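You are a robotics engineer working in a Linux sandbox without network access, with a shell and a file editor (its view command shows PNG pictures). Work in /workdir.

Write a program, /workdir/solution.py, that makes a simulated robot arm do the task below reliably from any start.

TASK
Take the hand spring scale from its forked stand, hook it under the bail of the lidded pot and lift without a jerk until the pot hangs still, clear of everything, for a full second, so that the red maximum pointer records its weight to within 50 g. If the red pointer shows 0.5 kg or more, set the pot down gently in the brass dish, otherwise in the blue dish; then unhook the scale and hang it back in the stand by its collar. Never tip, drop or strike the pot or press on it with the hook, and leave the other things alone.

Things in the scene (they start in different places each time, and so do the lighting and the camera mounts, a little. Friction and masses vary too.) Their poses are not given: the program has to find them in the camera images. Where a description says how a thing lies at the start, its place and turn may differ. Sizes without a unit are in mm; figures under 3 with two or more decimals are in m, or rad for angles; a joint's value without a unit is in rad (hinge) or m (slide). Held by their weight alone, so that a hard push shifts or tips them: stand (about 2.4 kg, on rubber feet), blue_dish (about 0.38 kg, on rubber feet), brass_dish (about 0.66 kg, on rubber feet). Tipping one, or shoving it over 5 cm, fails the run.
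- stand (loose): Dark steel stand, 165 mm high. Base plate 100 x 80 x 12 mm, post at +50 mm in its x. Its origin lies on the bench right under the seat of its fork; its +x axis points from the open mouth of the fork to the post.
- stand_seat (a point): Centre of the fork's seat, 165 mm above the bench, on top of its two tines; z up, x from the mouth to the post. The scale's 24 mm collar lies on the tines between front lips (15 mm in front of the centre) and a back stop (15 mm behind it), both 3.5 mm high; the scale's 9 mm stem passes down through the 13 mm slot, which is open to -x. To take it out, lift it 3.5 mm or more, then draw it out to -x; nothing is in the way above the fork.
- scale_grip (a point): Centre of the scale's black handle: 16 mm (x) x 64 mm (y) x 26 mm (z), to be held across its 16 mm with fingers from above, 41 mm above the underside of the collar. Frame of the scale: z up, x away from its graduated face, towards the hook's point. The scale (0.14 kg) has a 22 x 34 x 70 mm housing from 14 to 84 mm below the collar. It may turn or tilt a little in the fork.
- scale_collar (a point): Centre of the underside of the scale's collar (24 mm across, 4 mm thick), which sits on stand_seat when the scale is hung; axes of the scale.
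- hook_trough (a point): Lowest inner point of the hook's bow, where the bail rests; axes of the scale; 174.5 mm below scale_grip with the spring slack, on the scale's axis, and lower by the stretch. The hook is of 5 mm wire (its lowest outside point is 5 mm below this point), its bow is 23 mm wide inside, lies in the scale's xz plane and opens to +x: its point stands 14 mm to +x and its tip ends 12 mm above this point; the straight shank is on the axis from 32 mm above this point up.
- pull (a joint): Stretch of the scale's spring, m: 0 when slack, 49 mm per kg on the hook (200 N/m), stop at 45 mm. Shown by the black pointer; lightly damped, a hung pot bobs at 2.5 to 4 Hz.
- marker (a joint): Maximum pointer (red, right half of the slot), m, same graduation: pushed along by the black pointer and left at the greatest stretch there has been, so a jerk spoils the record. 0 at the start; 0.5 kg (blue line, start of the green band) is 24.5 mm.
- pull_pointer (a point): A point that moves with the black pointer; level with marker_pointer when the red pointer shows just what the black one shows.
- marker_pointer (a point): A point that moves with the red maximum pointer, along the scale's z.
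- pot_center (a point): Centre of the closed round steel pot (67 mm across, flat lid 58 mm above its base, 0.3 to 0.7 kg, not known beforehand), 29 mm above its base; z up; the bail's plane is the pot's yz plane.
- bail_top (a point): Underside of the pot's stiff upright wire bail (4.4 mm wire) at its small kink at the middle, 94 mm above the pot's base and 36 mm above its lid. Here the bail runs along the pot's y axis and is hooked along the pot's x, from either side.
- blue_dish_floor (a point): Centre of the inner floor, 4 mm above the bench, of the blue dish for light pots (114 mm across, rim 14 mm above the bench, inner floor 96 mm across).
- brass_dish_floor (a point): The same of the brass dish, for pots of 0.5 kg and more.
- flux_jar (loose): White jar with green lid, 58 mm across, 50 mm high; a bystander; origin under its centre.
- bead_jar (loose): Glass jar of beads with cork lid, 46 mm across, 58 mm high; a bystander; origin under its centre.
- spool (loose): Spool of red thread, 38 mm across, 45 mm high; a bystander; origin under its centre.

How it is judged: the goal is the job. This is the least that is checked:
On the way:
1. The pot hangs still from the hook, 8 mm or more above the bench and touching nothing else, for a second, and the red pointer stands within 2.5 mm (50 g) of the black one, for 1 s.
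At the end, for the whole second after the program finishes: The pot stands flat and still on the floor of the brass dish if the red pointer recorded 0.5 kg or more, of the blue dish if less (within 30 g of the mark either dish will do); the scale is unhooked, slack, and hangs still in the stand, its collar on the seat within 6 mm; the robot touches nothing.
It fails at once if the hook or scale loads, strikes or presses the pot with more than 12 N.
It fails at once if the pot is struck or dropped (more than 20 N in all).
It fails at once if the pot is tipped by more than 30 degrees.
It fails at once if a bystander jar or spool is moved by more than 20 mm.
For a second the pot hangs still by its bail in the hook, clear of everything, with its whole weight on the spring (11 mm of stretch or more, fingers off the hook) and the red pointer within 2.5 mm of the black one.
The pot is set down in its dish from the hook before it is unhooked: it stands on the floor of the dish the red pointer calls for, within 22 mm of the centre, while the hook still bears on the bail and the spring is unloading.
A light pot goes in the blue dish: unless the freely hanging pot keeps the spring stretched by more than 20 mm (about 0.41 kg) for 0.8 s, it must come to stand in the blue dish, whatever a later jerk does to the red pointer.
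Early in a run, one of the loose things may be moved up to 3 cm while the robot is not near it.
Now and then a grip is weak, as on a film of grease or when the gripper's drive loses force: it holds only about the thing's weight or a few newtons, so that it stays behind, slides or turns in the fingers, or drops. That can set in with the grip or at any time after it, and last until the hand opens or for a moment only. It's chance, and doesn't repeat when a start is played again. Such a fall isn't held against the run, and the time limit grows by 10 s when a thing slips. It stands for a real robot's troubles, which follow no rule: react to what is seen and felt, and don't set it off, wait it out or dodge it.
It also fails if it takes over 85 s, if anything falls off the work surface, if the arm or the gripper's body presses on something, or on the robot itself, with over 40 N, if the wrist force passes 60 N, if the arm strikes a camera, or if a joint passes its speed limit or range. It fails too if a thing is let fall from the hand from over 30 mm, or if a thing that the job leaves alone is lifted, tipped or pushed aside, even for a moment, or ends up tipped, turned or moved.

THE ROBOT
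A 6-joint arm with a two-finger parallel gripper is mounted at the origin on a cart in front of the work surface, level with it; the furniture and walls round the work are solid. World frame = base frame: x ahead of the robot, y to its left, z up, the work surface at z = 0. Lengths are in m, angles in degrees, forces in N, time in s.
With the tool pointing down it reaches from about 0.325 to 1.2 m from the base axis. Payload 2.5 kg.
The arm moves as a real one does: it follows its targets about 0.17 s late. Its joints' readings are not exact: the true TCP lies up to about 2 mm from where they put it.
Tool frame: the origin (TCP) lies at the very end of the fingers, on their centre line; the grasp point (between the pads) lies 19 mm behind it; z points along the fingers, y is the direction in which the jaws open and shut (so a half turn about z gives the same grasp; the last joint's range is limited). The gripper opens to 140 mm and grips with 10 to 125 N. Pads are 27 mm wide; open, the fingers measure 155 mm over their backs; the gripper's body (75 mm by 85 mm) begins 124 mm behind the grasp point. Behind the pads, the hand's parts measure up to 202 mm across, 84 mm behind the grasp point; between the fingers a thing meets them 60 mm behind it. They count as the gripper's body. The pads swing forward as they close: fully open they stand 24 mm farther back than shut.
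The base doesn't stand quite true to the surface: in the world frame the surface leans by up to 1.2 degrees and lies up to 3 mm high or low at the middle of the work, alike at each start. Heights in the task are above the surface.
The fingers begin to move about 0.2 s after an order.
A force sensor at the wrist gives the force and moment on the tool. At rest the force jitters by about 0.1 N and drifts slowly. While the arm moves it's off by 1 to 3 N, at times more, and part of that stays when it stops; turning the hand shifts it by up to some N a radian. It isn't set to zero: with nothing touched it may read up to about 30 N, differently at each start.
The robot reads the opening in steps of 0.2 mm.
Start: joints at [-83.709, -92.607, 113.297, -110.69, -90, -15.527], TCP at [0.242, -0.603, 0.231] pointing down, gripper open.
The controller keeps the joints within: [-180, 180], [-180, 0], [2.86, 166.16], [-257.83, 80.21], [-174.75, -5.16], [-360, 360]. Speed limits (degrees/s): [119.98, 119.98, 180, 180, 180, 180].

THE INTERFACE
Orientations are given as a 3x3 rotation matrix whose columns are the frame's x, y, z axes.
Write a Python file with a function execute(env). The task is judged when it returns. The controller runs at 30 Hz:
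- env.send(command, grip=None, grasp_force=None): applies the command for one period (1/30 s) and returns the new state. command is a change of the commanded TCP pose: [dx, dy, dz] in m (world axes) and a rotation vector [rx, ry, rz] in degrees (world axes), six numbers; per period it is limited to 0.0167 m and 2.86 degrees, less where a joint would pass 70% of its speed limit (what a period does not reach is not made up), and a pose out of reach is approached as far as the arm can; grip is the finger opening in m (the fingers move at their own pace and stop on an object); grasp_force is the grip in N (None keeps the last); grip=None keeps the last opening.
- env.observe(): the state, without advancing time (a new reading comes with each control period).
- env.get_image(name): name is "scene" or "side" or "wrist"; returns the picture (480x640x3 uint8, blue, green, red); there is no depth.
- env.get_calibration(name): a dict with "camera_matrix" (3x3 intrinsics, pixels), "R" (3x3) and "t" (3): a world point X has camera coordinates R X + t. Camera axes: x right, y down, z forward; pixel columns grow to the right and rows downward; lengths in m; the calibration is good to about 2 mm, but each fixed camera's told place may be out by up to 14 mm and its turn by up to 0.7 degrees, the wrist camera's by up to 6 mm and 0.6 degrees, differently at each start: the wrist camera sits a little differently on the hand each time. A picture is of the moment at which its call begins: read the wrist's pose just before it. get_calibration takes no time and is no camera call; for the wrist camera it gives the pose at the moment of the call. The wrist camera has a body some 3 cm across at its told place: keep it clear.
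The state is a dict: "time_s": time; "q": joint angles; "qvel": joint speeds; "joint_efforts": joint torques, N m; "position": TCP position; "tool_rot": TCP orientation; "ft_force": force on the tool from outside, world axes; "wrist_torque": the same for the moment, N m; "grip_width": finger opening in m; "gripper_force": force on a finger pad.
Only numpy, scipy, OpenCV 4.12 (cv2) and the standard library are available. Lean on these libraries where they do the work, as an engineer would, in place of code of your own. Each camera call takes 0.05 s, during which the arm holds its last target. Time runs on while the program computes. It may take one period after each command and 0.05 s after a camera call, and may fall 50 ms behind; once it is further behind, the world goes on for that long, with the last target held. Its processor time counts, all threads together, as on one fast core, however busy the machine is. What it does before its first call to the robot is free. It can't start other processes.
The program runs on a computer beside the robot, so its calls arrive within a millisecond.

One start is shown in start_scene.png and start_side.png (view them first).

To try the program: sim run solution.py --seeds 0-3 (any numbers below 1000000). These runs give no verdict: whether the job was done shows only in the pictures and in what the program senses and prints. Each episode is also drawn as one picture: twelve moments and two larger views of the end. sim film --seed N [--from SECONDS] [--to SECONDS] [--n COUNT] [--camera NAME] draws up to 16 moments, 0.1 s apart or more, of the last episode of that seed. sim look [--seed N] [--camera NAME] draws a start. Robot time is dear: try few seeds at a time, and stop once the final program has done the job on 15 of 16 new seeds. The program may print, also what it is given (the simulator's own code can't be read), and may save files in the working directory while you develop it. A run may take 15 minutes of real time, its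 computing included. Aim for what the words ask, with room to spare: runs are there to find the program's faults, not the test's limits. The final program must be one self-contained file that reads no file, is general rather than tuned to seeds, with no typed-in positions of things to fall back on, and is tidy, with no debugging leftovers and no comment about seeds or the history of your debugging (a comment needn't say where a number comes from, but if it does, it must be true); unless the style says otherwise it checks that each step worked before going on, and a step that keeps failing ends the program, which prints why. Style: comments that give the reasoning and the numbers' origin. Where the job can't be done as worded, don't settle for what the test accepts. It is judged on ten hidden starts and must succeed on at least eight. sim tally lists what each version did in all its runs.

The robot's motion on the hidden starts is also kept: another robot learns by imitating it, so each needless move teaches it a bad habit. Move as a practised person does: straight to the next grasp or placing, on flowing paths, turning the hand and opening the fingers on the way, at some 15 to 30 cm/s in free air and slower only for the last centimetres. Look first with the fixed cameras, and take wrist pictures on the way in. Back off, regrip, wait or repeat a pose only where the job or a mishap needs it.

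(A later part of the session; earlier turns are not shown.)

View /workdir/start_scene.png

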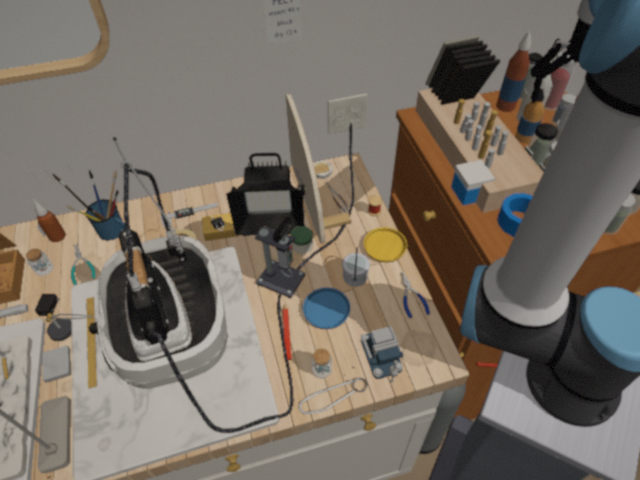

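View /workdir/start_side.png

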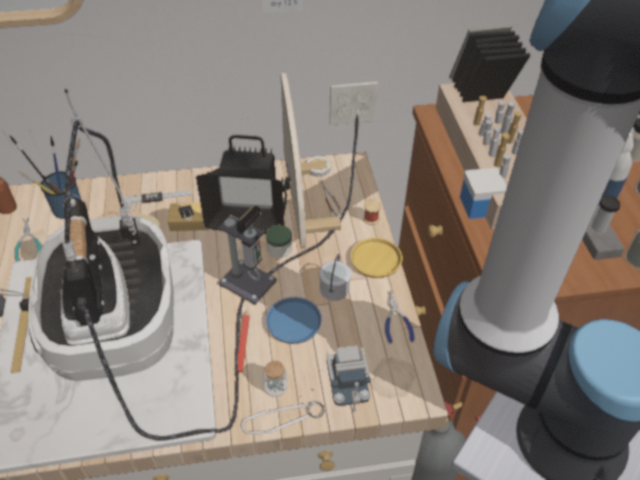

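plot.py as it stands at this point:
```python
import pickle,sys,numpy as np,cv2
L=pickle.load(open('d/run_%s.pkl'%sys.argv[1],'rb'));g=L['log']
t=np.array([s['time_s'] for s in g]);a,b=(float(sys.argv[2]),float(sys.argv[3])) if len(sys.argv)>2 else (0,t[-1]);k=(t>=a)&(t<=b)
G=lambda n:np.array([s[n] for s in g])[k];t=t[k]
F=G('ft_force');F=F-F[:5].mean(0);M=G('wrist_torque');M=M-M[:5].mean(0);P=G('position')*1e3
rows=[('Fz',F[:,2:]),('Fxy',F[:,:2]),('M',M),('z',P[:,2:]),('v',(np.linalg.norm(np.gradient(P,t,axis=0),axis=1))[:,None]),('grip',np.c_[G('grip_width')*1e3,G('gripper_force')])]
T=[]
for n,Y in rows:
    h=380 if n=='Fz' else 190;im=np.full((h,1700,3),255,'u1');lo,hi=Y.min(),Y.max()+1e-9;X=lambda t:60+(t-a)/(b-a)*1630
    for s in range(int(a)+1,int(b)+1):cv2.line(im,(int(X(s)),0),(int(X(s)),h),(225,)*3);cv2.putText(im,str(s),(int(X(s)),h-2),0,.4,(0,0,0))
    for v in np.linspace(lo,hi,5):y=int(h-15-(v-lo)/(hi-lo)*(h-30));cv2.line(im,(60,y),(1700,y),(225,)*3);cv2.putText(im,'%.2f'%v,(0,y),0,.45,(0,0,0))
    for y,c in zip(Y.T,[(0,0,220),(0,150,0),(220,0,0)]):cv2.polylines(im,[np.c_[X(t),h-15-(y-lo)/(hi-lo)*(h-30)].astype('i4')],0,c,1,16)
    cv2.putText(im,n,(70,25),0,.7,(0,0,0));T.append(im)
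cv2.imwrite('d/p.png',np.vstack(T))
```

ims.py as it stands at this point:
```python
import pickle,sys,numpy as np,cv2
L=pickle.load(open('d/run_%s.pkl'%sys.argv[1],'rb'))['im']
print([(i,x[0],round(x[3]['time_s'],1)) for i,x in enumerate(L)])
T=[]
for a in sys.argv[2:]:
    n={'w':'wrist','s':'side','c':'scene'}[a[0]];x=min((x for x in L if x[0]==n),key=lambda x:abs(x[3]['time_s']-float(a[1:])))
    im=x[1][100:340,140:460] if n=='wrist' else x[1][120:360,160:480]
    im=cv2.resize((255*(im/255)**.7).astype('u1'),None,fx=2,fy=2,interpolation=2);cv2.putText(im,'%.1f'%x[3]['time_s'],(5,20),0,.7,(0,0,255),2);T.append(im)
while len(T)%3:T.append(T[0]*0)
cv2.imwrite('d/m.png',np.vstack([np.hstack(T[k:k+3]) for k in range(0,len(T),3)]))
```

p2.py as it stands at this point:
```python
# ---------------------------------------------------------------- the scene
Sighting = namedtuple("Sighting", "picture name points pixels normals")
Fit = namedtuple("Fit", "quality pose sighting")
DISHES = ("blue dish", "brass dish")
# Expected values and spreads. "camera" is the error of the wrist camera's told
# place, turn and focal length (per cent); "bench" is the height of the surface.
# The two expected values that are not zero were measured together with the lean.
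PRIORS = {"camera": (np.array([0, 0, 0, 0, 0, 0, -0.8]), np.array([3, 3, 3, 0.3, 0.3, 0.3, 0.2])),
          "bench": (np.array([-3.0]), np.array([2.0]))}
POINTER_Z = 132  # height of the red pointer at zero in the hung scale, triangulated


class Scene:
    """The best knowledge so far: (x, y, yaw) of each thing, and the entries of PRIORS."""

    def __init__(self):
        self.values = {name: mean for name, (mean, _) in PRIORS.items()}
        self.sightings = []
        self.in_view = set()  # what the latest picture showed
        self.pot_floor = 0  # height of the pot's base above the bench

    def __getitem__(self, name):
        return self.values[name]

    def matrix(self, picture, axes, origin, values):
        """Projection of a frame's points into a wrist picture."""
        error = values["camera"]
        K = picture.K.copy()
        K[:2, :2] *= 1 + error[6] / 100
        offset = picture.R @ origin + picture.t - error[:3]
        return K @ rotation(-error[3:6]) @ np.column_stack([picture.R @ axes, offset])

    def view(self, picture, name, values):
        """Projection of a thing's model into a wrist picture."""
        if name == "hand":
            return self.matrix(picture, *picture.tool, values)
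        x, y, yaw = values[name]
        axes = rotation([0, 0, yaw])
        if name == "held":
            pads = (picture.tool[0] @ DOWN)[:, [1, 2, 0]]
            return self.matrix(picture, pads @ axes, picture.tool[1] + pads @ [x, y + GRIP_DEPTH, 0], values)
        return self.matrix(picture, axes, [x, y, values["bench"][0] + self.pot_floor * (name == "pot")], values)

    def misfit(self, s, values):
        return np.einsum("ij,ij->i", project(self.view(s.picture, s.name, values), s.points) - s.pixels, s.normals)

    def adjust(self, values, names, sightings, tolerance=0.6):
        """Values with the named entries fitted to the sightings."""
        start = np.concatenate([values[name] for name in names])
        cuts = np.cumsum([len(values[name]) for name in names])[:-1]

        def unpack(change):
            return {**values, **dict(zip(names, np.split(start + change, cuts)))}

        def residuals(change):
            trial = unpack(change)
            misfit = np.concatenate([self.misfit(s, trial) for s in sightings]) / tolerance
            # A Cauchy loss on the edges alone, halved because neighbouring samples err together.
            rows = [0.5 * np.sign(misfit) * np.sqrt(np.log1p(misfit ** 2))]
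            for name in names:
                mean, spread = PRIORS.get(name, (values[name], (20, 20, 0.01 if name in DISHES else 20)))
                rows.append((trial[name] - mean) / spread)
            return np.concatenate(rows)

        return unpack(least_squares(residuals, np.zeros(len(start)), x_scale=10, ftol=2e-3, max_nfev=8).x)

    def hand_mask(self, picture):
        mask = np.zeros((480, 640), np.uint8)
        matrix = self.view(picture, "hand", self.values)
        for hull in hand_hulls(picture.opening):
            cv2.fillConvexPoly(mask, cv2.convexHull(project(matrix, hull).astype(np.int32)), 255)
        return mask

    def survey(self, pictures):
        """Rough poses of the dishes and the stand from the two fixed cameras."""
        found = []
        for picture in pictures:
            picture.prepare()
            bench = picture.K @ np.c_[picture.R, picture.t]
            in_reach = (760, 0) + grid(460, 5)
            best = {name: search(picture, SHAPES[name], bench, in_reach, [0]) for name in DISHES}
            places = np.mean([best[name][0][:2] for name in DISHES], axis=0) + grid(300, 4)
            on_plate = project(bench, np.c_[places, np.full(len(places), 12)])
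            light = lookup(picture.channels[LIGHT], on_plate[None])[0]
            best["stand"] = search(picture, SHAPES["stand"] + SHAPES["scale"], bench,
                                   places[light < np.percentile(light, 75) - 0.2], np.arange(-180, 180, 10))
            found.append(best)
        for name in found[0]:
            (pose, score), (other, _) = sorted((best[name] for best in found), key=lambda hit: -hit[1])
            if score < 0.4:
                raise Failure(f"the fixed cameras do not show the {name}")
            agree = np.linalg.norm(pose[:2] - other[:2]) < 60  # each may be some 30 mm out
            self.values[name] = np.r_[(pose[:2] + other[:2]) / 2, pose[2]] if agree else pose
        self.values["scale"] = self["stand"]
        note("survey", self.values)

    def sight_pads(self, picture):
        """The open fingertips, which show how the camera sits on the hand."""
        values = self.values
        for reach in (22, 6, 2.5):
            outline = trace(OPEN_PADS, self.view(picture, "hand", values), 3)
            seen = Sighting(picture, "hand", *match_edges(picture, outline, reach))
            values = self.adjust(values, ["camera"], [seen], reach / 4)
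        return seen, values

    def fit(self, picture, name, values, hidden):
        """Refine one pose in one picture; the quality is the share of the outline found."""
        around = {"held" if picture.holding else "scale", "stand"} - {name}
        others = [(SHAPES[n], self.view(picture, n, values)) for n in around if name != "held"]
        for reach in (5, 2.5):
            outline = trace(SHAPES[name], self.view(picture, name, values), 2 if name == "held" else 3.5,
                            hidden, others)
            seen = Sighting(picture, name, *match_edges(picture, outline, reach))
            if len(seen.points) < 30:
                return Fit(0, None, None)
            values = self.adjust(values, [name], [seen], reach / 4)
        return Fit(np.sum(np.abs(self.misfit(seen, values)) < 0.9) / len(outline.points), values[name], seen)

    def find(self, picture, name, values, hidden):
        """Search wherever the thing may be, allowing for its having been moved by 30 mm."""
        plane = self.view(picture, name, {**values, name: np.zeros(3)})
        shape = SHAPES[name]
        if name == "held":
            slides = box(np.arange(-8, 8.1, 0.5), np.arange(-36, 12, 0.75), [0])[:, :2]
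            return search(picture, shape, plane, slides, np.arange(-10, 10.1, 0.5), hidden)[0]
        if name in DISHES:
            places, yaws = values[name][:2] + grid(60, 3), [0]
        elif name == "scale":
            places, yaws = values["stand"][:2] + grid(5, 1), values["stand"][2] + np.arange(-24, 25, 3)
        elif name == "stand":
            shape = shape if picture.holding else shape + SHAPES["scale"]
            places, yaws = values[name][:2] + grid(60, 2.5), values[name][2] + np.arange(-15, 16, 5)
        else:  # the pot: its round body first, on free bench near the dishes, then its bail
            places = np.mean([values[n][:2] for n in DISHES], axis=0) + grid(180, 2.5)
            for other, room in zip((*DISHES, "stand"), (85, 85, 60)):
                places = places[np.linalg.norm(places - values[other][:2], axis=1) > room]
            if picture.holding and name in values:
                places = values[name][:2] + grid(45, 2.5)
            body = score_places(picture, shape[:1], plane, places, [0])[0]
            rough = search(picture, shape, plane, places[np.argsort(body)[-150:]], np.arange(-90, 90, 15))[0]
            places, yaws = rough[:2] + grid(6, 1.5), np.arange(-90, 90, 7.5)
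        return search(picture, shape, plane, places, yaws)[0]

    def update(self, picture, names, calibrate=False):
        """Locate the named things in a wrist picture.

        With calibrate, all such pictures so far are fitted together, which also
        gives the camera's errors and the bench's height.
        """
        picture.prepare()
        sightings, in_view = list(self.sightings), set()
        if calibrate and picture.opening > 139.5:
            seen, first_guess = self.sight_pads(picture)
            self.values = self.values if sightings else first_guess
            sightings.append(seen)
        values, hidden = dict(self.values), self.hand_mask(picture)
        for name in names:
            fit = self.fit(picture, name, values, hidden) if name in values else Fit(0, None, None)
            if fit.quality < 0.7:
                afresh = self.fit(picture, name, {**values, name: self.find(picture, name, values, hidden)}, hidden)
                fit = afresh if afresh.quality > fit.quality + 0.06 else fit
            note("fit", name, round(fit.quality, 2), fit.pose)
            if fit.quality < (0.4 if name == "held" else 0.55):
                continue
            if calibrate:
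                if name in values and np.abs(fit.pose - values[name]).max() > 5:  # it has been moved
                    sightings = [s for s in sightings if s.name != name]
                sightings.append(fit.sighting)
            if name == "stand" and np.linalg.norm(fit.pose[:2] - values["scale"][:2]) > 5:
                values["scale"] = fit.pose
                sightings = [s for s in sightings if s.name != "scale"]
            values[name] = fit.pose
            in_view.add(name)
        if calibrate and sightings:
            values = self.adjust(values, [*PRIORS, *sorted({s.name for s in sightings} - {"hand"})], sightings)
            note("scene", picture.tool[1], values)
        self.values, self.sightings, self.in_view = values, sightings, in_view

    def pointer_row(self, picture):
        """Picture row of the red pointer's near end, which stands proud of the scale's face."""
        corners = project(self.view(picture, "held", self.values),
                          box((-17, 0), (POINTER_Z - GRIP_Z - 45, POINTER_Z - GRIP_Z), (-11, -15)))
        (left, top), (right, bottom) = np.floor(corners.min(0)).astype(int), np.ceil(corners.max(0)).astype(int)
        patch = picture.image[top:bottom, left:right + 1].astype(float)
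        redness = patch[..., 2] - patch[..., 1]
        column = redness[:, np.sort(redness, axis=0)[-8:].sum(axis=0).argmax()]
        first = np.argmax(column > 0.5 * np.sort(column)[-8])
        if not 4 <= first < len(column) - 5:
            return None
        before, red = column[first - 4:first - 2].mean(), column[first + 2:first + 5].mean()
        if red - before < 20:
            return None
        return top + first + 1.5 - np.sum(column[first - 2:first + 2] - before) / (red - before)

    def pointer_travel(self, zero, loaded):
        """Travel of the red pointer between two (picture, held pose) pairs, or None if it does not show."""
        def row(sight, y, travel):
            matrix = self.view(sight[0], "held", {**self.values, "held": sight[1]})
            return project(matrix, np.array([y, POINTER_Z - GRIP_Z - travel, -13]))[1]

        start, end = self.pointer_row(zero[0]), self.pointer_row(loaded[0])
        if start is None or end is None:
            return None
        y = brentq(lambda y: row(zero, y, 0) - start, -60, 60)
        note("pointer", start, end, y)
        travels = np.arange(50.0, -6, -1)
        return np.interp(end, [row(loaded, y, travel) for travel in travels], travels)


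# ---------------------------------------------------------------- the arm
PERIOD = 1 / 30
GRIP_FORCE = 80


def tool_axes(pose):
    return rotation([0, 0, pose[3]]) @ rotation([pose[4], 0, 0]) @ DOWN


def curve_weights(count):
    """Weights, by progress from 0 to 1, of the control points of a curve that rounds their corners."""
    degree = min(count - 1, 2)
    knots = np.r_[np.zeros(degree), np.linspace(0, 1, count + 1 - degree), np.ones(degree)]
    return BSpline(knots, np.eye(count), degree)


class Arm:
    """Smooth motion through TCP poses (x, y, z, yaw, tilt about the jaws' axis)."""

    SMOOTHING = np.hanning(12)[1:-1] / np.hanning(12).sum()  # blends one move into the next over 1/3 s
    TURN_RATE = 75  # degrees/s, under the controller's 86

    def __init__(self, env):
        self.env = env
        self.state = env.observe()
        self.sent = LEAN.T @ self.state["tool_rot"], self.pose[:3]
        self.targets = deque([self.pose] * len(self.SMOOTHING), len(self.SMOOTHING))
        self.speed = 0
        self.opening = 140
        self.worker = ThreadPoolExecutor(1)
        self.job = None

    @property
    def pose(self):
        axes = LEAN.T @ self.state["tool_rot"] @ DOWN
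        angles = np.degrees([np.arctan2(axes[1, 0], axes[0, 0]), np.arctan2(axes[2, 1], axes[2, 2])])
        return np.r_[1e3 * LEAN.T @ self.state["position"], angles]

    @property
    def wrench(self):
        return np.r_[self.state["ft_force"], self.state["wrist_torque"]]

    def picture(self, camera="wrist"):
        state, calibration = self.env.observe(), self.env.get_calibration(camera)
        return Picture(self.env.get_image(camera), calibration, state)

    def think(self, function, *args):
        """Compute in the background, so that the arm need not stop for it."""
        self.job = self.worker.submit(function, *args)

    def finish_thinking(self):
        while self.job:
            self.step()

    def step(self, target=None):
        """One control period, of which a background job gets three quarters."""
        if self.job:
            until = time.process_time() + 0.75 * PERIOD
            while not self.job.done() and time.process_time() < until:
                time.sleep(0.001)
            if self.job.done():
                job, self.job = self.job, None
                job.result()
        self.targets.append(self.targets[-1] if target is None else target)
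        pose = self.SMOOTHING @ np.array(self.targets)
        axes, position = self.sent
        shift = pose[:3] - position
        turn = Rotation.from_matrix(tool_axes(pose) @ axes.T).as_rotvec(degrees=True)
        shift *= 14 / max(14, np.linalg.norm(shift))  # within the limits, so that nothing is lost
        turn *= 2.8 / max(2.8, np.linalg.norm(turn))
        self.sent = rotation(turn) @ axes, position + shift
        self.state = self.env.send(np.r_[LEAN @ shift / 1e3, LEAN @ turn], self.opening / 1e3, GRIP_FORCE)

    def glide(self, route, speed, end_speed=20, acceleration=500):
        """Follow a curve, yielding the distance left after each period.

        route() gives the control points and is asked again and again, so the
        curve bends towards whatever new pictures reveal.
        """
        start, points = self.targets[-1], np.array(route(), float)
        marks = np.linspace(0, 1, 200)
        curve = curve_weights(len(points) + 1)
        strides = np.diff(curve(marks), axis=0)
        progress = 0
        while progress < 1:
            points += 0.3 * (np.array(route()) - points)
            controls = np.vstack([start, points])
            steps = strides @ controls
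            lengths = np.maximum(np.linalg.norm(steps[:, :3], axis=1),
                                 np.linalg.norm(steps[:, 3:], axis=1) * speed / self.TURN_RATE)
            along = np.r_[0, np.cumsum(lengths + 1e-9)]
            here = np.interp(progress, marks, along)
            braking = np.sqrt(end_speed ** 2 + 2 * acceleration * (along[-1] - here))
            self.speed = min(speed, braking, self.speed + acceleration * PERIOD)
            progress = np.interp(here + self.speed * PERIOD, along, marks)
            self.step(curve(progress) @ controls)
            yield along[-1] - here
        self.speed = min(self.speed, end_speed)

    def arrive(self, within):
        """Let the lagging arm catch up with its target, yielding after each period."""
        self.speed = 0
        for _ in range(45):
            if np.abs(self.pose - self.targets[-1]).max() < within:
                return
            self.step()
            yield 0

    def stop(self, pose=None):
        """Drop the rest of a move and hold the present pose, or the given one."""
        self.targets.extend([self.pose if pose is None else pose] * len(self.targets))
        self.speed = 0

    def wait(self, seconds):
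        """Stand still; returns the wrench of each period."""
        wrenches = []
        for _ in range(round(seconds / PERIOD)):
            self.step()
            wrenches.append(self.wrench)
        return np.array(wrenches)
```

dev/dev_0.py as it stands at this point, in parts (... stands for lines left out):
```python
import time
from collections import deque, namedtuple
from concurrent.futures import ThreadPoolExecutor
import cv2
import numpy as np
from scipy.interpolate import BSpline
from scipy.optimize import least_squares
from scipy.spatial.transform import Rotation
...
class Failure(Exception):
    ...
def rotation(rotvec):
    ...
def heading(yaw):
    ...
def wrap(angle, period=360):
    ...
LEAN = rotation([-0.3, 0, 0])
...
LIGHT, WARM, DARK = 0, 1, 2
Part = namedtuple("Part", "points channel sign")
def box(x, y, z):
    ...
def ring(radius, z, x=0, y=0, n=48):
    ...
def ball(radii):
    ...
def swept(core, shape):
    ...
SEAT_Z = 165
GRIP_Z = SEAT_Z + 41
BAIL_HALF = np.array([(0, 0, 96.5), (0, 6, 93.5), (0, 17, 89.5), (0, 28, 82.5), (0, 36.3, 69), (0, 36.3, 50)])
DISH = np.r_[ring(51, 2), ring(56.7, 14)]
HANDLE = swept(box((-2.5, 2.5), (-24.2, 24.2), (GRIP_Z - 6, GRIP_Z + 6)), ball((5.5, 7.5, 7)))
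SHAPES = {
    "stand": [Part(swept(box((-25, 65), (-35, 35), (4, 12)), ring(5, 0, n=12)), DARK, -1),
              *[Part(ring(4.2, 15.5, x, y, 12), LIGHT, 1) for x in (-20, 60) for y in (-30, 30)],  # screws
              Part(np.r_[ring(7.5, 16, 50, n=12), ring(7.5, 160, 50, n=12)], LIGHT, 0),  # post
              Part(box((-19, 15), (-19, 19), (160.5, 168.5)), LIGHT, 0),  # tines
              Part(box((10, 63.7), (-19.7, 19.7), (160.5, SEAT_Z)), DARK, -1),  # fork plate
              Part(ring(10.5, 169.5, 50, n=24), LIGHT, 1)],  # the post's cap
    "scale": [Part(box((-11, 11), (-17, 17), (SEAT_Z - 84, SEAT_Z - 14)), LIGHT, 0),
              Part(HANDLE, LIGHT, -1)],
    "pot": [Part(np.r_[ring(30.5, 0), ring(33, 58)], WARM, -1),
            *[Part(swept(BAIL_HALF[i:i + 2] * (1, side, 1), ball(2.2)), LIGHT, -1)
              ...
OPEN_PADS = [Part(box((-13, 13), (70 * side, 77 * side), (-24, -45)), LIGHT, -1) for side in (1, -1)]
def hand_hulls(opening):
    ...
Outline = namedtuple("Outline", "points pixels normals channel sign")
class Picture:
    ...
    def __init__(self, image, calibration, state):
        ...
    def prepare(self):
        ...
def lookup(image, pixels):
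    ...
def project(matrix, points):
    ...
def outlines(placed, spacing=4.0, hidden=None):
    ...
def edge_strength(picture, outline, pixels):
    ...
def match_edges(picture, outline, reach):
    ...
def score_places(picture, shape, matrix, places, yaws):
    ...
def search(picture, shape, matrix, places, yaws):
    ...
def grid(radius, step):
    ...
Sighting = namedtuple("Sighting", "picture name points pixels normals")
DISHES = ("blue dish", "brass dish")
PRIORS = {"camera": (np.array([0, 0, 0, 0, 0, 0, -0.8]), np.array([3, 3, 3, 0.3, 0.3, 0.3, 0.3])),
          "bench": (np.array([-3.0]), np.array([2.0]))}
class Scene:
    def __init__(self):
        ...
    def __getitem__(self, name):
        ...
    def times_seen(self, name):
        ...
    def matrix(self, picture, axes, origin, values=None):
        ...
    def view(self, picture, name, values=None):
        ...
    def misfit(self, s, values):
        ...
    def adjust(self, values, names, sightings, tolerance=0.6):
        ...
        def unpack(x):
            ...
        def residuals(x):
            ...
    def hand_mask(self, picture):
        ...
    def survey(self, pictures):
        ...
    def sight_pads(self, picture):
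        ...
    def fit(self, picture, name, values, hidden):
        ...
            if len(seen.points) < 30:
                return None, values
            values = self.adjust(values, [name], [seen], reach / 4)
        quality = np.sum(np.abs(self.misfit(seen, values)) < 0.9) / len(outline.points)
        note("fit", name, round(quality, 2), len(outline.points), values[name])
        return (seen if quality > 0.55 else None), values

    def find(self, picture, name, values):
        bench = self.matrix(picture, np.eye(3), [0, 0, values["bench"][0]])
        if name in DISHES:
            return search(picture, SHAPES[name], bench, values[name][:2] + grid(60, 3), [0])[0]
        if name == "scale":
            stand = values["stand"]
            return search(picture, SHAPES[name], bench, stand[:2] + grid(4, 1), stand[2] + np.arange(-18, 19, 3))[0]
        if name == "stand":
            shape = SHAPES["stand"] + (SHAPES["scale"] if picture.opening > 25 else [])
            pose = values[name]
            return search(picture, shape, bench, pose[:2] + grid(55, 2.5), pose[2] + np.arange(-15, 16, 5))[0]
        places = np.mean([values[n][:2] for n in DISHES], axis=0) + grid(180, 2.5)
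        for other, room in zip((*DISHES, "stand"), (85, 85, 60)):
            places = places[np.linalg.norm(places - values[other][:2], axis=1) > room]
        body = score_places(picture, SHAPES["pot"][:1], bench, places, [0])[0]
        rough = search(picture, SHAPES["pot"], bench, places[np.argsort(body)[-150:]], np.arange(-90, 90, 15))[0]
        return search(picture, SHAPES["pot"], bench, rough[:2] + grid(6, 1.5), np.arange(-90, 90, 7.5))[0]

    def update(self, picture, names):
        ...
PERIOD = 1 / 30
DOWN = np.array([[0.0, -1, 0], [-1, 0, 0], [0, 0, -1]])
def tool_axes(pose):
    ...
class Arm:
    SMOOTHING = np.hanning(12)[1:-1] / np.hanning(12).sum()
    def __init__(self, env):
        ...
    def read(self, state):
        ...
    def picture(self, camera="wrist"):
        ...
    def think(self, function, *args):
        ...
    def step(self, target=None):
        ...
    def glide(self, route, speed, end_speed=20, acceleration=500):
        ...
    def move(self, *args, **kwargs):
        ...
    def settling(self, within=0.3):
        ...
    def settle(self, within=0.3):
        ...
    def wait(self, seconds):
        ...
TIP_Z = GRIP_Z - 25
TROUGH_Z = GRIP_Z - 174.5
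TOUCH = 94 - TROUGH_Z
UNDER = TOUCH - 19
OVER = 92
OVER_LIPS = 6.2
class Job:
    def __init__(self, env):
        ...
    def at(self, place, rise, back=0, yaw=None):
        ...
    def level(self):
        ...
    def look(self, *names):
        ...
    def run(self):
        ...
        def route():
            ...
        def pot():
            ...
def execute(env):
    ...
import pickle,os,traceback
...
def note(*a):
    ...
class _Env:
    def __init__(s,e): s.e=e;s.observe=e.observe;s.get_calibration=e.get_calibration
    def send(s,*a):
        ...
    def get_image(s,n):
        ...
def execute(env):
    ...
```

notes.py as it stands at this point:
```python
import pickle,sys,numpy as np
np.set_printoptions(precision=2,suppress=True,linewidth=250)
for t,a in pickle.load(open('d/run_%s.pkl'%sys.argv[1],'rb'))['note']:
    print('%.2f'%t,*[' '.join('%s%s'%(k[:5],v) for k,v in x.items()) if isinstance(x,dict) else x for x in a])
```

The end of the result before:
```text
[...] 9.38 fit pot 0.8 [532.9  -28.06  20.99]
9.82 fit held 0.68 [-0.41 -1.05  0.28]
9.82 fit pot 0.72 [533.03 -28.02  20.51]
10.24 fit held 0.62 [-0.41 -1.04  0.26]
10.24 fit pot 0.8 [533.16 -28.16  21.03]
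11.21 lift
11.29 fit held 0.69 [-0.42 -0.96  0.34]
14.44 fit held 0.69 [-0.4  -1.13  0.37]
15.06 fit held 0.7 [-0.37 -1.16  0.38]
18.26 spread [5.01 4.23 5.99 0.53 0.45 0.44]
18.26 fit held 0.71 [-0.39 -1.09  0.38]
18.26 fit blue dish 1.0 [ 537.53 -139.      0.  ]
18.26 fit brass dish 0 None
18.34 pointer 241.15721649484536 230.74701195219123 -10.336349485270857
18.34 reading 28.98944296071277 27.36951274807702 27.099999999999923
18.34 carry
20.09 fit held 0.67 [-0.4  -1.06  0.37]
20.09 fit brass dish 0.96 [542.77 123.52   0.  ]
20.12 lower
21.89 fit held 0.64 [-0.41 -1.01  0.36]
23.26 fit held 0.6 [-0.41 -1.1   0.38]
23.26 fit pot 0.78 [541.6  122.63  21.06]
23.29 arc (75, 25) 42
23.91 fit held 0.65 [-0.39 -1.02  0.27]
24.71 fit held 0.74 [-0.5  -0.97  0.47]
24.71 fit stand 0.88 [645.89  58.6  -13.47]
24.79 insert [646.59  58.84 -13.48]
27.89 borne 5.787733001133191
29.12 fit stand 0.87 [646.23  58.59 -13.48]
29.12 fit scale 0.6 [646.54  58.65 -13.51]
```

```bash
cd /workdir; for s in 2 3; do python3 notes.py $s | awk '$1>5.5'; done; python3 plot.py 1; mv d/p.png d/p1.png; python3 plot.py 3 6 16; python3 ims.py 2 w7 w7.7 w8.4 w9 w10 w11
```

View /workdir/d/m.png

View /workdir/d/p1.png

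```text
6.84 fit held 0.73 [-0.48 -0.25  0.23]
7.49 fit held 0.74 [-0.49 -0.2   0.23]
8.18 arc (75, 50) 42
8.29 fit held 0.82 [-0.73 -1.17  9.89]
8.32 fit pot 0.68 [447.64  24.04 -45.88]
8.41 mishap the scale slipped in the fingers [-0.25 -0.92  9.67]
8.41 arc (55, 50) 42
8.84 fit held 0.87 [-0.55 -1.27  7.36]
9.46 fit held 0.84 [-0.51 -1.28  6.93]
9.78 fit held 0.79 [-0.55 -1.27  7.92]
9.78 fit stand 0.78 [660.53  41.36   8.83]
9.86 insert [661.2   41.99   8.66]
10.89 fit held 0.83 [-0.59 -1.15  8.23]
10.89 fit stand 0.81 [660.4   41.26   8.8 ]
10.97 insert [661.2   41.99   8.66]
12.01 fit held 0.79 [-0.56 -1.17  7.66]
12.01 fit stand 0.78 [660.43  41.26   8.84]
12.09 insert [661.2   41.99   8.66]
6.80 fit held 0.76 [-0.64 -0.27  0.1 ]
7.45 fit held 0.77 [-0.61 -0.31  0.09]
8.13 arc (95, 25) 42
8.25 fit held 0.69 [-0.67 -0.25  0.1 ]
8.25 fit pot 0.81 [470.72   6.74  67.68]
8.62 fit held 0.72 [-0.64 -0.28  0.36]
8.62 fit pot 0.84 [470.65   6.85  67.64]
9.07 fit held 0.74 [-0.63 -0.29  0.33]
9.07 fit pot 0.84 [470.4    6.99  67.76]
9.52 fit held 0.73 [-0.6  -0.45  0.22]
9.52 fit pot 0.8 [470.69   7.01  67.63]
10.05 fit held 0.79 [-1.01 -0.77 10.54]
10.05 fit pot 0.76 [470.92   6.78  68.19]
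10.08 mishap the scale slipped in the fingers [-0.37 -0.49 10.44]
10.08 arc (95, 25) 42
11.15 fit held 0.71 [-0.98 -0.68 10.71]
11.77 fit held 0.87 [-1.09 -0.52 10.2 ]
12.12 fit held 0.89 [-0.99 -0.61  9.01]
12.12 fit stand 0.85 [610.06  67.79 -16.01]
12.20 insert [610.88  67.85 -15.86]
13.23 fit held 0.86 [-0.94 -0.73  7.92]
13.23 fit stand 0.84 [610.1   67.77 -15.99]
13.32 insert [610.88  67.85 -15.86]
14.35 fit held 0.86 [-0.86 -1.03  7.02]
14.35 fit stand 0.85 [610.14  67.72 -15.94]
14.43 insert [610.88  67.85 -15.86]
[(0, 'side', 0.0), (1, 'scene', 0.1), (2, 'wrist', 3.5), (3, 'wrist', 3.7), (4, 'wrist', 4.0), (5, 'wrist', 4.2), (6, 'wrist', 4.5), (7, 'wrist', 4.7), (8, 'wrist', 5.0), (9, 'wrist', 5.3), (10, 'wrist', 6.8), (11, 'wrist', 7.5), (12, 'wrist', 8.2), (13, 'wrist', 8.8), (14, 'wrist', 9.5), (15, 'wrist', 9.8), (16, 'wrist', 10.9), (17, 'wrist', 12.0)]
```

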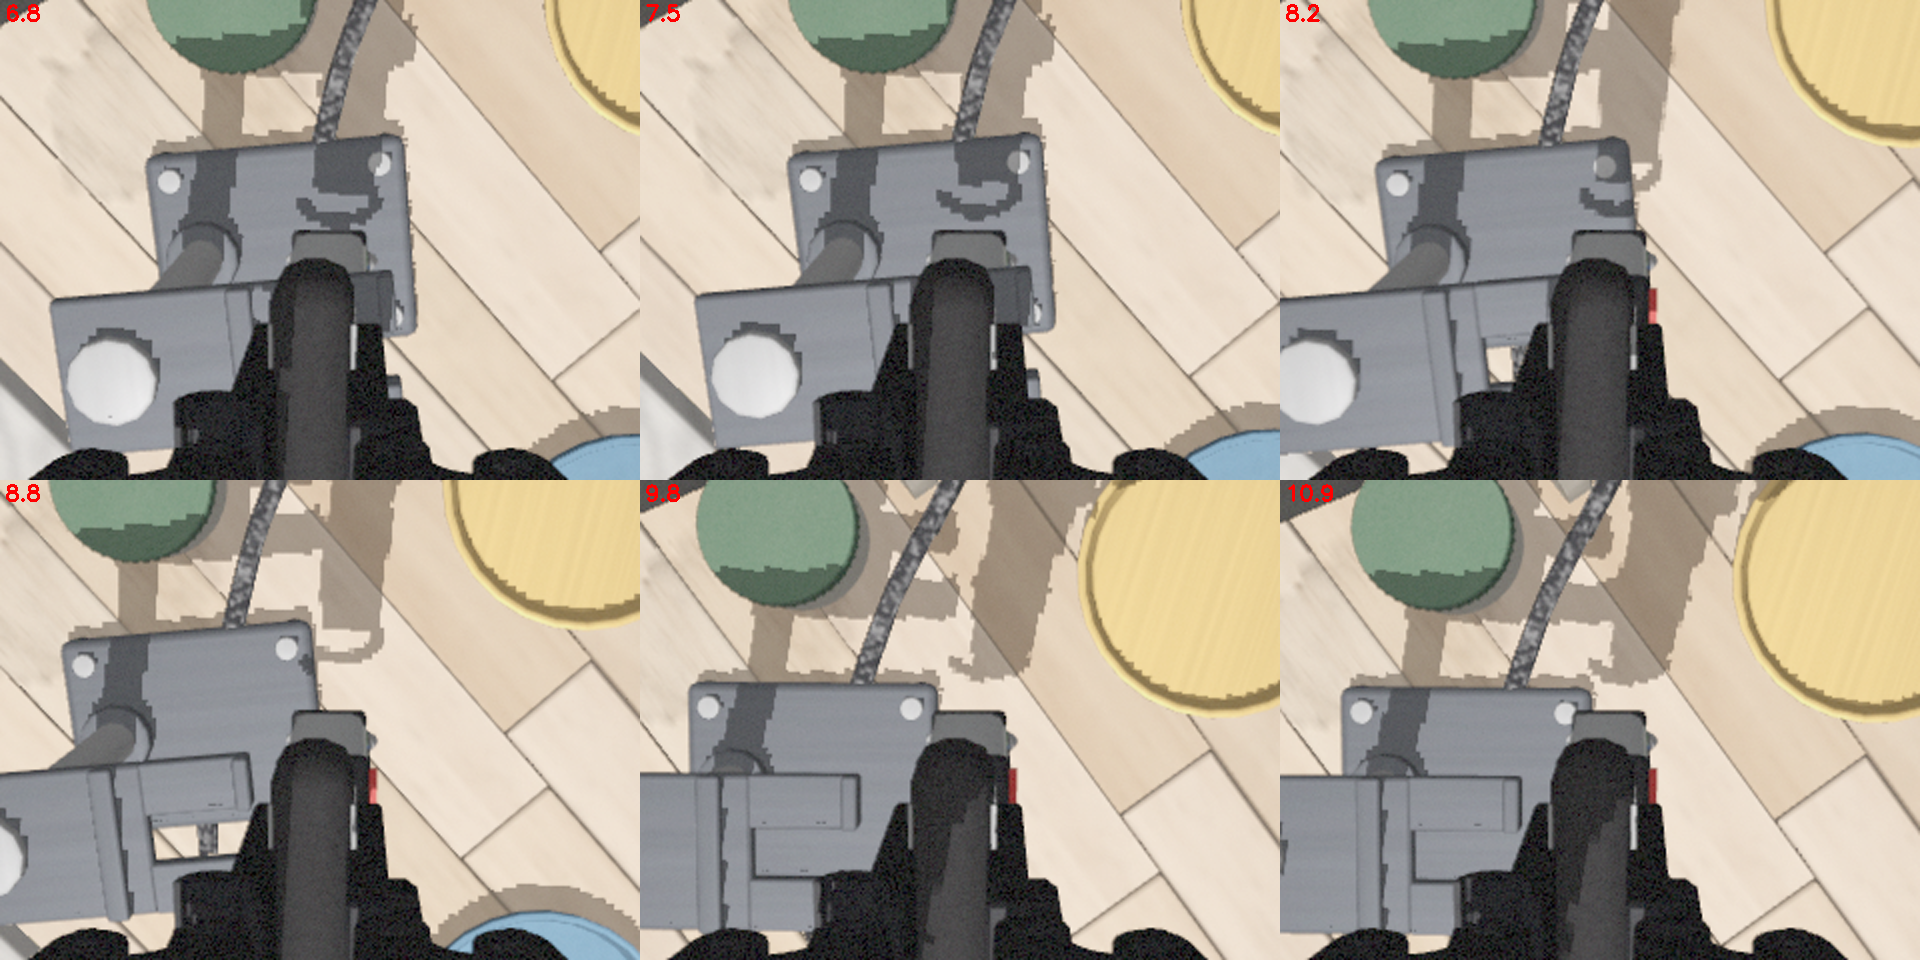

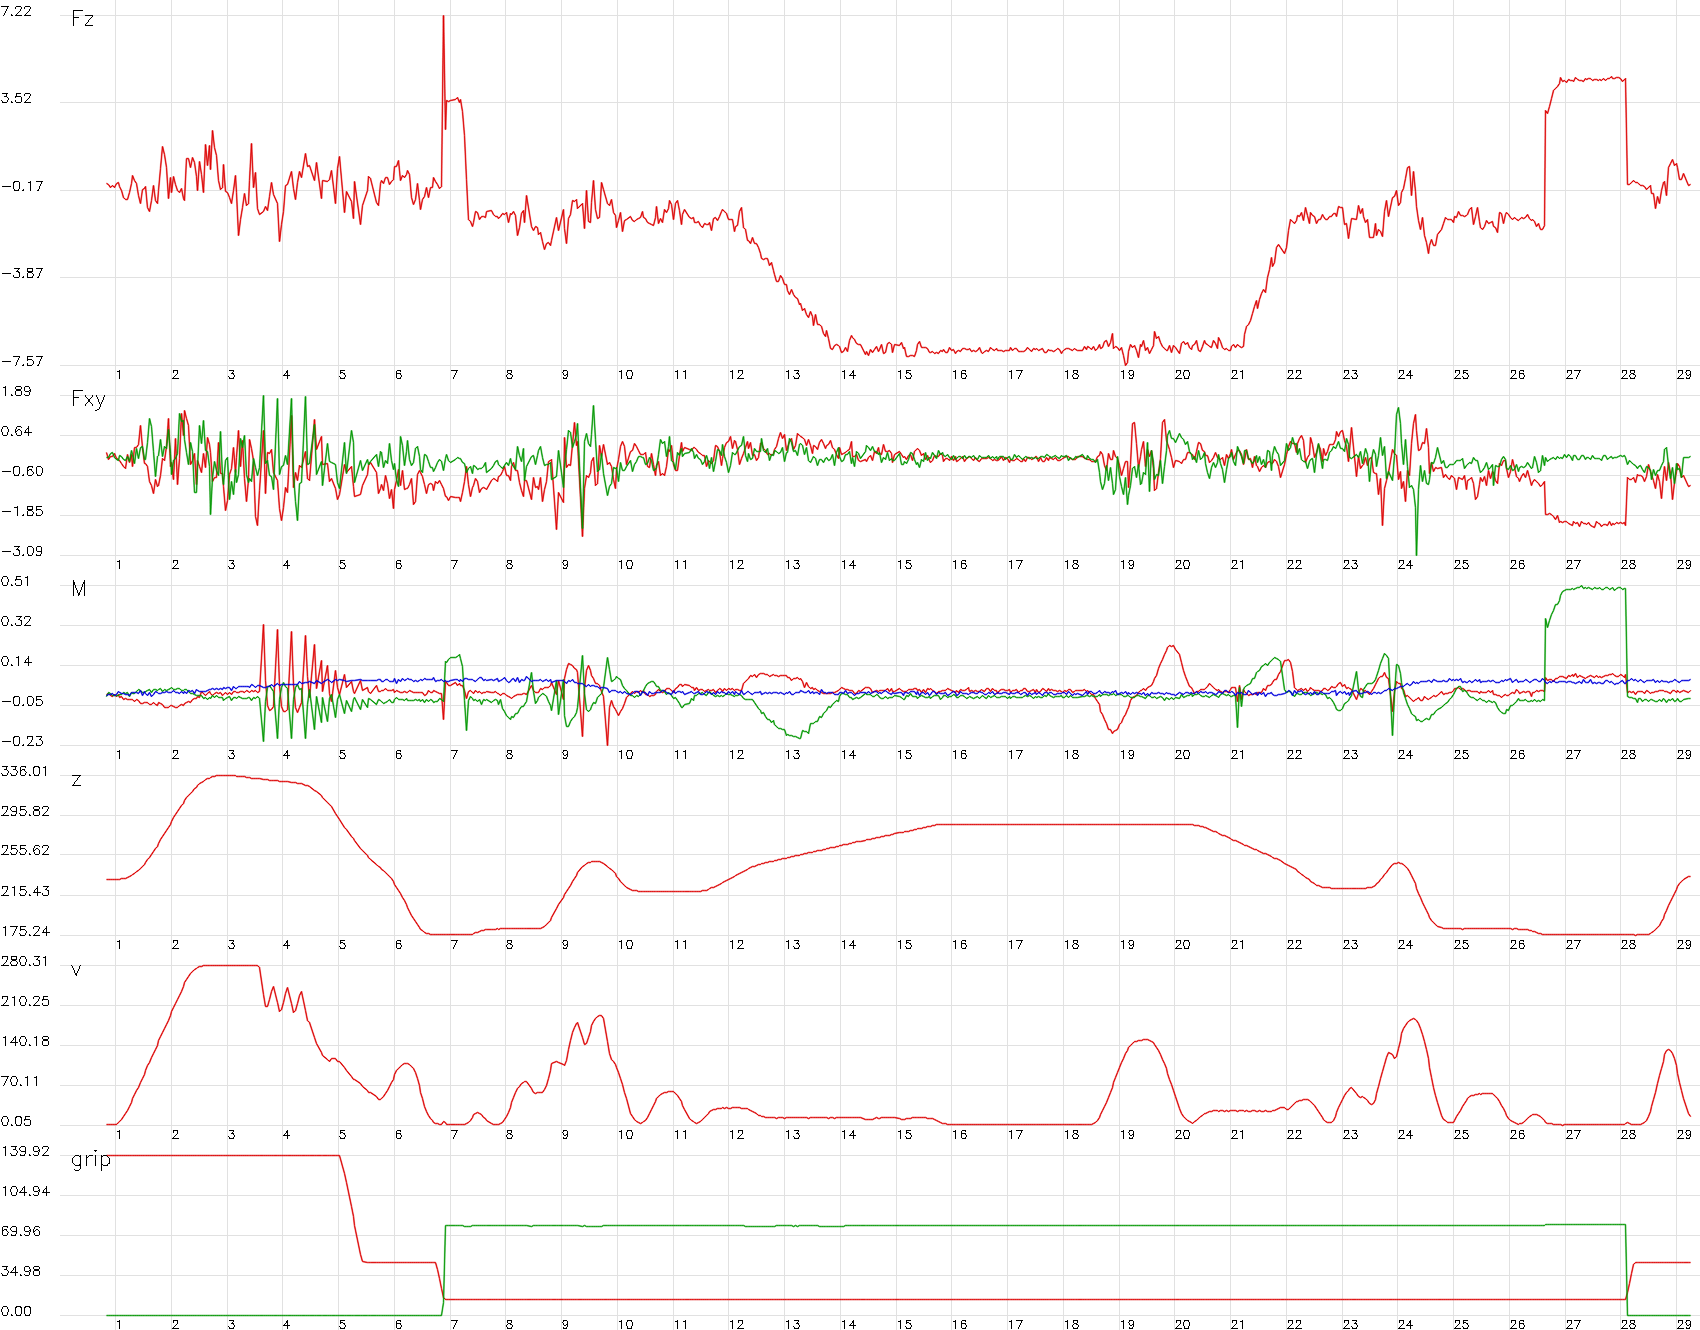

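```bash
cd /workdir; cat > ed.py <<'E'
def sub(f,*pairs):
    s=open(f).read()
    for a,b in zip(pairs[::2],pairs[1::2]):
        assert s.count(a)==1,(s.count(a),a)
        s=s.replace(a,b)
    open(f,'w').write(s)
E
python3 - <<'E'
from ed import sub
sub('p2.py','POINTER_Z = 132','POINTER_Z = 138',
'''        others = [(SHAPES[n], self.view(picture, n, values)) for n in around if name != "held"]
''','''        others = [(SHAPES[n], self.view(picture, n, values)) for n in around]
''',
'''2 if name == "held" else 3.5,
                            hidden, others)''','3.5, hidden, others)',
'''    def find(self''','''    def fit_held(self, picture, pose, hidden):
        """Refine the scale's pose in the fingers.

        Three edges fix it: the handle's two ends and the housing's foot. The
        quality is the sum of the shares found of each, so at most 3.
        """
        values = {**self.values, "held": pose}
        for reach in (3, 2):
            outline = trace(SHAPES["held"], self.view(picture, "held", values), 1.5, hidden)
            crosswise = np.abs(outline.normals[:, 1]) > 0.75
            outline = Outline(*(field[crosswise | (outline.sign < 0)] for field in outline))
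            seen = Sighting(picture, "held", *match_edges(picture, outline, reach))
            values = self.adjust(values, ["held"], [seen])

        def counts(points, normals):
            ends = points[np.abs(normals[:, 1]) > 0.75]
            return np.bincount(np.where(ends[:, 1] < -50, 2, ends[:, 0] > 0), minlength=3)

        good = np.abs(self.misfit(seen, values)) < 0.9
        shares = counts(seen.points[good], seen.normals[good]) / counts(outline.points, outline.normals).clip(10)
        note("shares", shares, values["held"])
        return Fit(shares.sum(), values["held"], seen)

    def locate_held(self, picture, hidden):
        fit = self.fit_held(picture, self["held"], hidden)
        if fit.quality < 2:
            plane = self.view(picture, "held", {**self.values, "held": np.zeros(3)})
            slides = box(np.arange(-6, 6.1, 0.5), np.arange(-38, 12, 0.75), [0])[:, :2]
            scores = score_places(picture, SHAPES["held"][:1], plane, slides, [0], hidden)
            slide = slides[scores.argmax()]
            afresh = max((self.fit_held(picture, np.r_[slide, tilt], hidden) for tilt in np.arange(-6, 4, 1.5)),
                         key=lambda other: other.quality - 0.03 * abs(other.pose[2]))
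            fit = afresh if afresh.quality > fit.quality + 0.4 else fit
        return fit if fit.quality > 1.1 else None

    def locate(self, picture, name, values, hidden):
        """Fit a thing where it was, or failing that search for it."""
        fit = self.fit(picture, name, values, hidden) if name in values else Fit(0, None, None)
        if fit.quality < 0.7:
            afresh = self.fit(picture, name, {**values, name: self.find(picture, name, values)}, hidden)
            fit = afresh if afresh.quality > fit.quality + 0.06 else fit
        note("fit", name, round(fit.quality, 2), fit.pose)
        return fit if fit.quality > 0.5 else None

    def find(self''',
'def find(self, picture, name, values, hidden)','def find(self, picture, name, values)',
'''        if name == "held":
            slides = box(np.arange(-8, 8.1, 0.5), np.arange(-36, 12, 0.75), [0])[:, :2]
            return search(picture, shape, plane, slides, np.arange(-10, 10.1, 0.5), hidden)[0]
''','',
'''            fit = self.fit(picture, name, values, hidden) if name in values else Fit(0, None, None)
            if fit.quality < 0.7:
                afresh = self.fit(picture, name, {**values, name: self.find(picture, name, values, hidden)}, hidden)
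                fit = afresh if afresh.quality > fit.quality + 0.06 else fit
            note("fit", name, round(fit.quality, 2), fit.pose)
            if fit.quality < (0.4 if name == "held" else 0.55):
''','''            fit = self.locate_held(picture, hidden) if name == "held" else self.locate(picture, name, values, hidden)
            if fit is None:
''')
E
cat > held.py <<'E'
import pickle,sys
exec(open('p1.py').read()+open('p2.py').read())
np.set_printoptions(precision=2,suppress=True,linewidth=200)
N=[]
def note(*a):N.append(a)
for s in sys.argv[1:]:
    L=pickle.load(open('d/run_%s.pkl'%s,'rb'));S=Scene();S.values={**[a[2] for t,a in L['note'] if a[0]=='scene'][-1],'held':np.zeros(3)}
    for n,i,c,st in L['im']:
        p=Picture(i,c,st)
        if n=='wrist' and p.holding:
            p.prepare();N.clear();t=time.process_time();f=S.locate_held(p,S.hand_mask(p));print(s,round(st['time_s'],1),len(N),N[0][1],f and f.pose,round(time.process_time()-t,2))
            if f:S.values['held']=f.pose
    P=np.array([x['position'] for x in L['log']]);C=P[0]+np.cumsum([c[0][:3] for c in L['cmd']],0);k=[i for i in range(20,len(C)) if abs(C[i]-C[i-20]).max()<1e-6];print((P-C)[k][::15]*1e3)
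E
OPENBLAS_NUM_THREADS=1 python3 held.py 0 1 2 3
```

```text
0 7.8 1 [1.   1.   0.88] [-0.43 -3.22  0.08] 0.01
0 8.5 1 [1.   1.   0.76] [-0.45 -3.25  0.09] 0.0
0 9.2 1 [1.   1.   0.88] [-0.4  -3.32  0.08] 0.0
0 11.0 1 [1.   1.   0.84] [-0.41 -3.31  0.24] 0.0
0 12.4 1 [1.  1.  0.8] [-0.36 -3.59  0.15] 0.0
0 20.3 1 [1.   0.75 0.8 ] [-0.41 -3.49  0.2 ] 0.0
0 20.4 1 [1.   0.81 0.8 ] [-0.35 -3.66  0.19] 0.0
0 20.5 1 [1.   0.81 0.84] [-0.39 -3.59  0.22] 0.0
0 20.5 1 [1.   0.75 0.88] [-0.37 -3.52  0.24] 0.0
0 20.6 1 [1.   0.75 0.84] [-0.38 -3.51  0.22] 0.0
0 20.7 1 [1.   0.81 0.88] [-0.37 -3.54  0.24] 0.0
0 24.3 1 [1.   1.   0.84] [-0.48 -3.11  0.23] 0.0
0 24.4 1 [1.   1.   0.84] [-0.47 -3.13  0.22] 0.0
0 24.5 1 [1.   0.94 0.8 ] [-0.46 -3.15  0.22] 0.0
0 24.5 1 [1.  1.  0.8] [-0.47 -3.13  0.22] 0.0
0 24.6 1 [1.  1.  0.8] [-0.48 -3.11  0.22] 0.0
0 24.7 1 [1.  1.  0.8] [-0.41 -3.19  0.22] 0.0
0 28.3 1 [1.   0.88 0.88] [-0.49 -3.09  0.26] 0.0
0 30.6 1 [1.   1.   0.84] [-0.48 -3.12  0.21] 0.0
[[ 0.21 -0.07  0.27]
 [ 0.2  -0.04  0.28]
 [-0.3   0.11 -0.44]
 [-0.33  0.13 -0.55]
 [-0.31  0.14 -0.5 ]
 [-0.3   0.12 -0.5 ]
 [-0.27  0.21 -0.5 ]
 [-0.28  0.22 -0.54]
 [-0.03  0.02 -0.06]]
1 7.0 1 [1.  1.  0.7] [-0.55 -0.69  0.19] 0.01
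1 7.7 1 [1.   1.   0.73] [-0.46 -1.03  0.18] 0.0
1 8.4 1 [1.   1.   0.92] [-0.42 -1.14  0.19] 0.0
1 8.8 1 [1.   1.   0.35] [-0.47 -1.02  0.39] 0.0
1 9.3 1 [1.   1.   0.69] [-0.52 -0.81  0.49] 0.0
1 9.7 1 [1.   1.   0.78] [-0.44 -0.99  0.28] 0.01
1 10.2 1 [1.   1.   0.41] [-0.42 -1.01  0.21] 0.0
1 11.2 1 [1.   1.   0.56] [-0.43 -0.92  0.26] 0.0
1 14.4 1 [1.   1.   0.74] [-0.42 -1.07  0.31] 0.01
1 15.0 1 [1.   1.   0.44] [-0.37 -1.1   0.15] 0.0
1 18.3 1 [1.   1.   0.78] [-0.4  -1.06  0.36] 0.01
1 20.0 1 [1.   1.   0.63] [-0.4  -1.07  0.37] 0.0
1 21.9 1 [1.   1.   0.59] [-0.41 -1.02  0.35] 0.0
1 23.2 1 [1.   1.   0.33] [-0.42 -1.03  0.38] 0.0
1 23.8 1 [1.   1.   0.56] [-0.41 -0.97  0.24] 0.0
1 24.7 1 [1.   1.   0.92] [-0.51 -0.93  0.46] 0.0
[[-0.44  0.17 -0.7 ]
 [-0.46  0.16 -0.69]
 [-0.43  0.16 -0.66]
 [-0.43  0.15 -0.68]
 [ 0.17 -0.01  0.32]
 [ 0.19 -0.03  0.35]]
2 6.8 1 [1.   1.   0.65] [-0.49 -0.23  0.23] 0.01
2 7.5 1 [1.   1.   0.69] [-0.51 -0.17  0.23] 0.0
2 8.2 1 [1.   1.   0.85] [-0.48 -0.31  0.24] 0.0
2 8.8 1 [1.   1.   0.58] [-0.47 -0.23  0.25] 0.0
2 9.5 1 [1.   1.   0.23] [-0.43 -0.32  0.23] 0.0
2 9.8 1 [1.   1.   0.27] [-0.45 -0.25  0.33] 0.0
2 10.9 1 [1.   1.   0.65] [-0.47 -0.19  0.22] 0.0
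2 12.0 1 [1.   0.93 0.42] [-0.49 -0.15  0.24] 0.0
[]
3 6.8 1 [0.94 1.   0.73] [-0.66 -0.2   0.08] 0.01
3 7.5 1 [1.   1.   0.73] [-0.63 -0.28  0.09] 0.0
3 8.2 1 [1.   1.   0.81] [-0.67 -0.22  0.09] 0.0
3 8.6 1 [1.   1.   0.81] [-0.66 -0.21  0.28] 0.0
3 9.1 1 [1.   0.93 0.92] [-0.63 -0.24  0.27] 0.0
3 9.5 1 [1.   1.   0.92] [-0.61 -0.46  0.26] 0.0
3 10.0 1 [1.   1.   0.46] [-0.63 -0.26  0.35] 0.0
3 11.2 1 [1.   1.   0.85] [-0.64 -0.09  0.29] 0.0
3 11.8 1 [1.   1.   0.69] [-0.74  0.05  0.45] 0.0
3 12.1 1 [1.   1.   0.77] [-0.69  0.04  0.37] 0.0
3 13.2 1 [1.   1.   0.62] [-0.75  0.    0.5 ] 0.0
3 14.3 1 [1.   1.   0.92] [-0.73 -0.26  0.28] 0.0
[]
```

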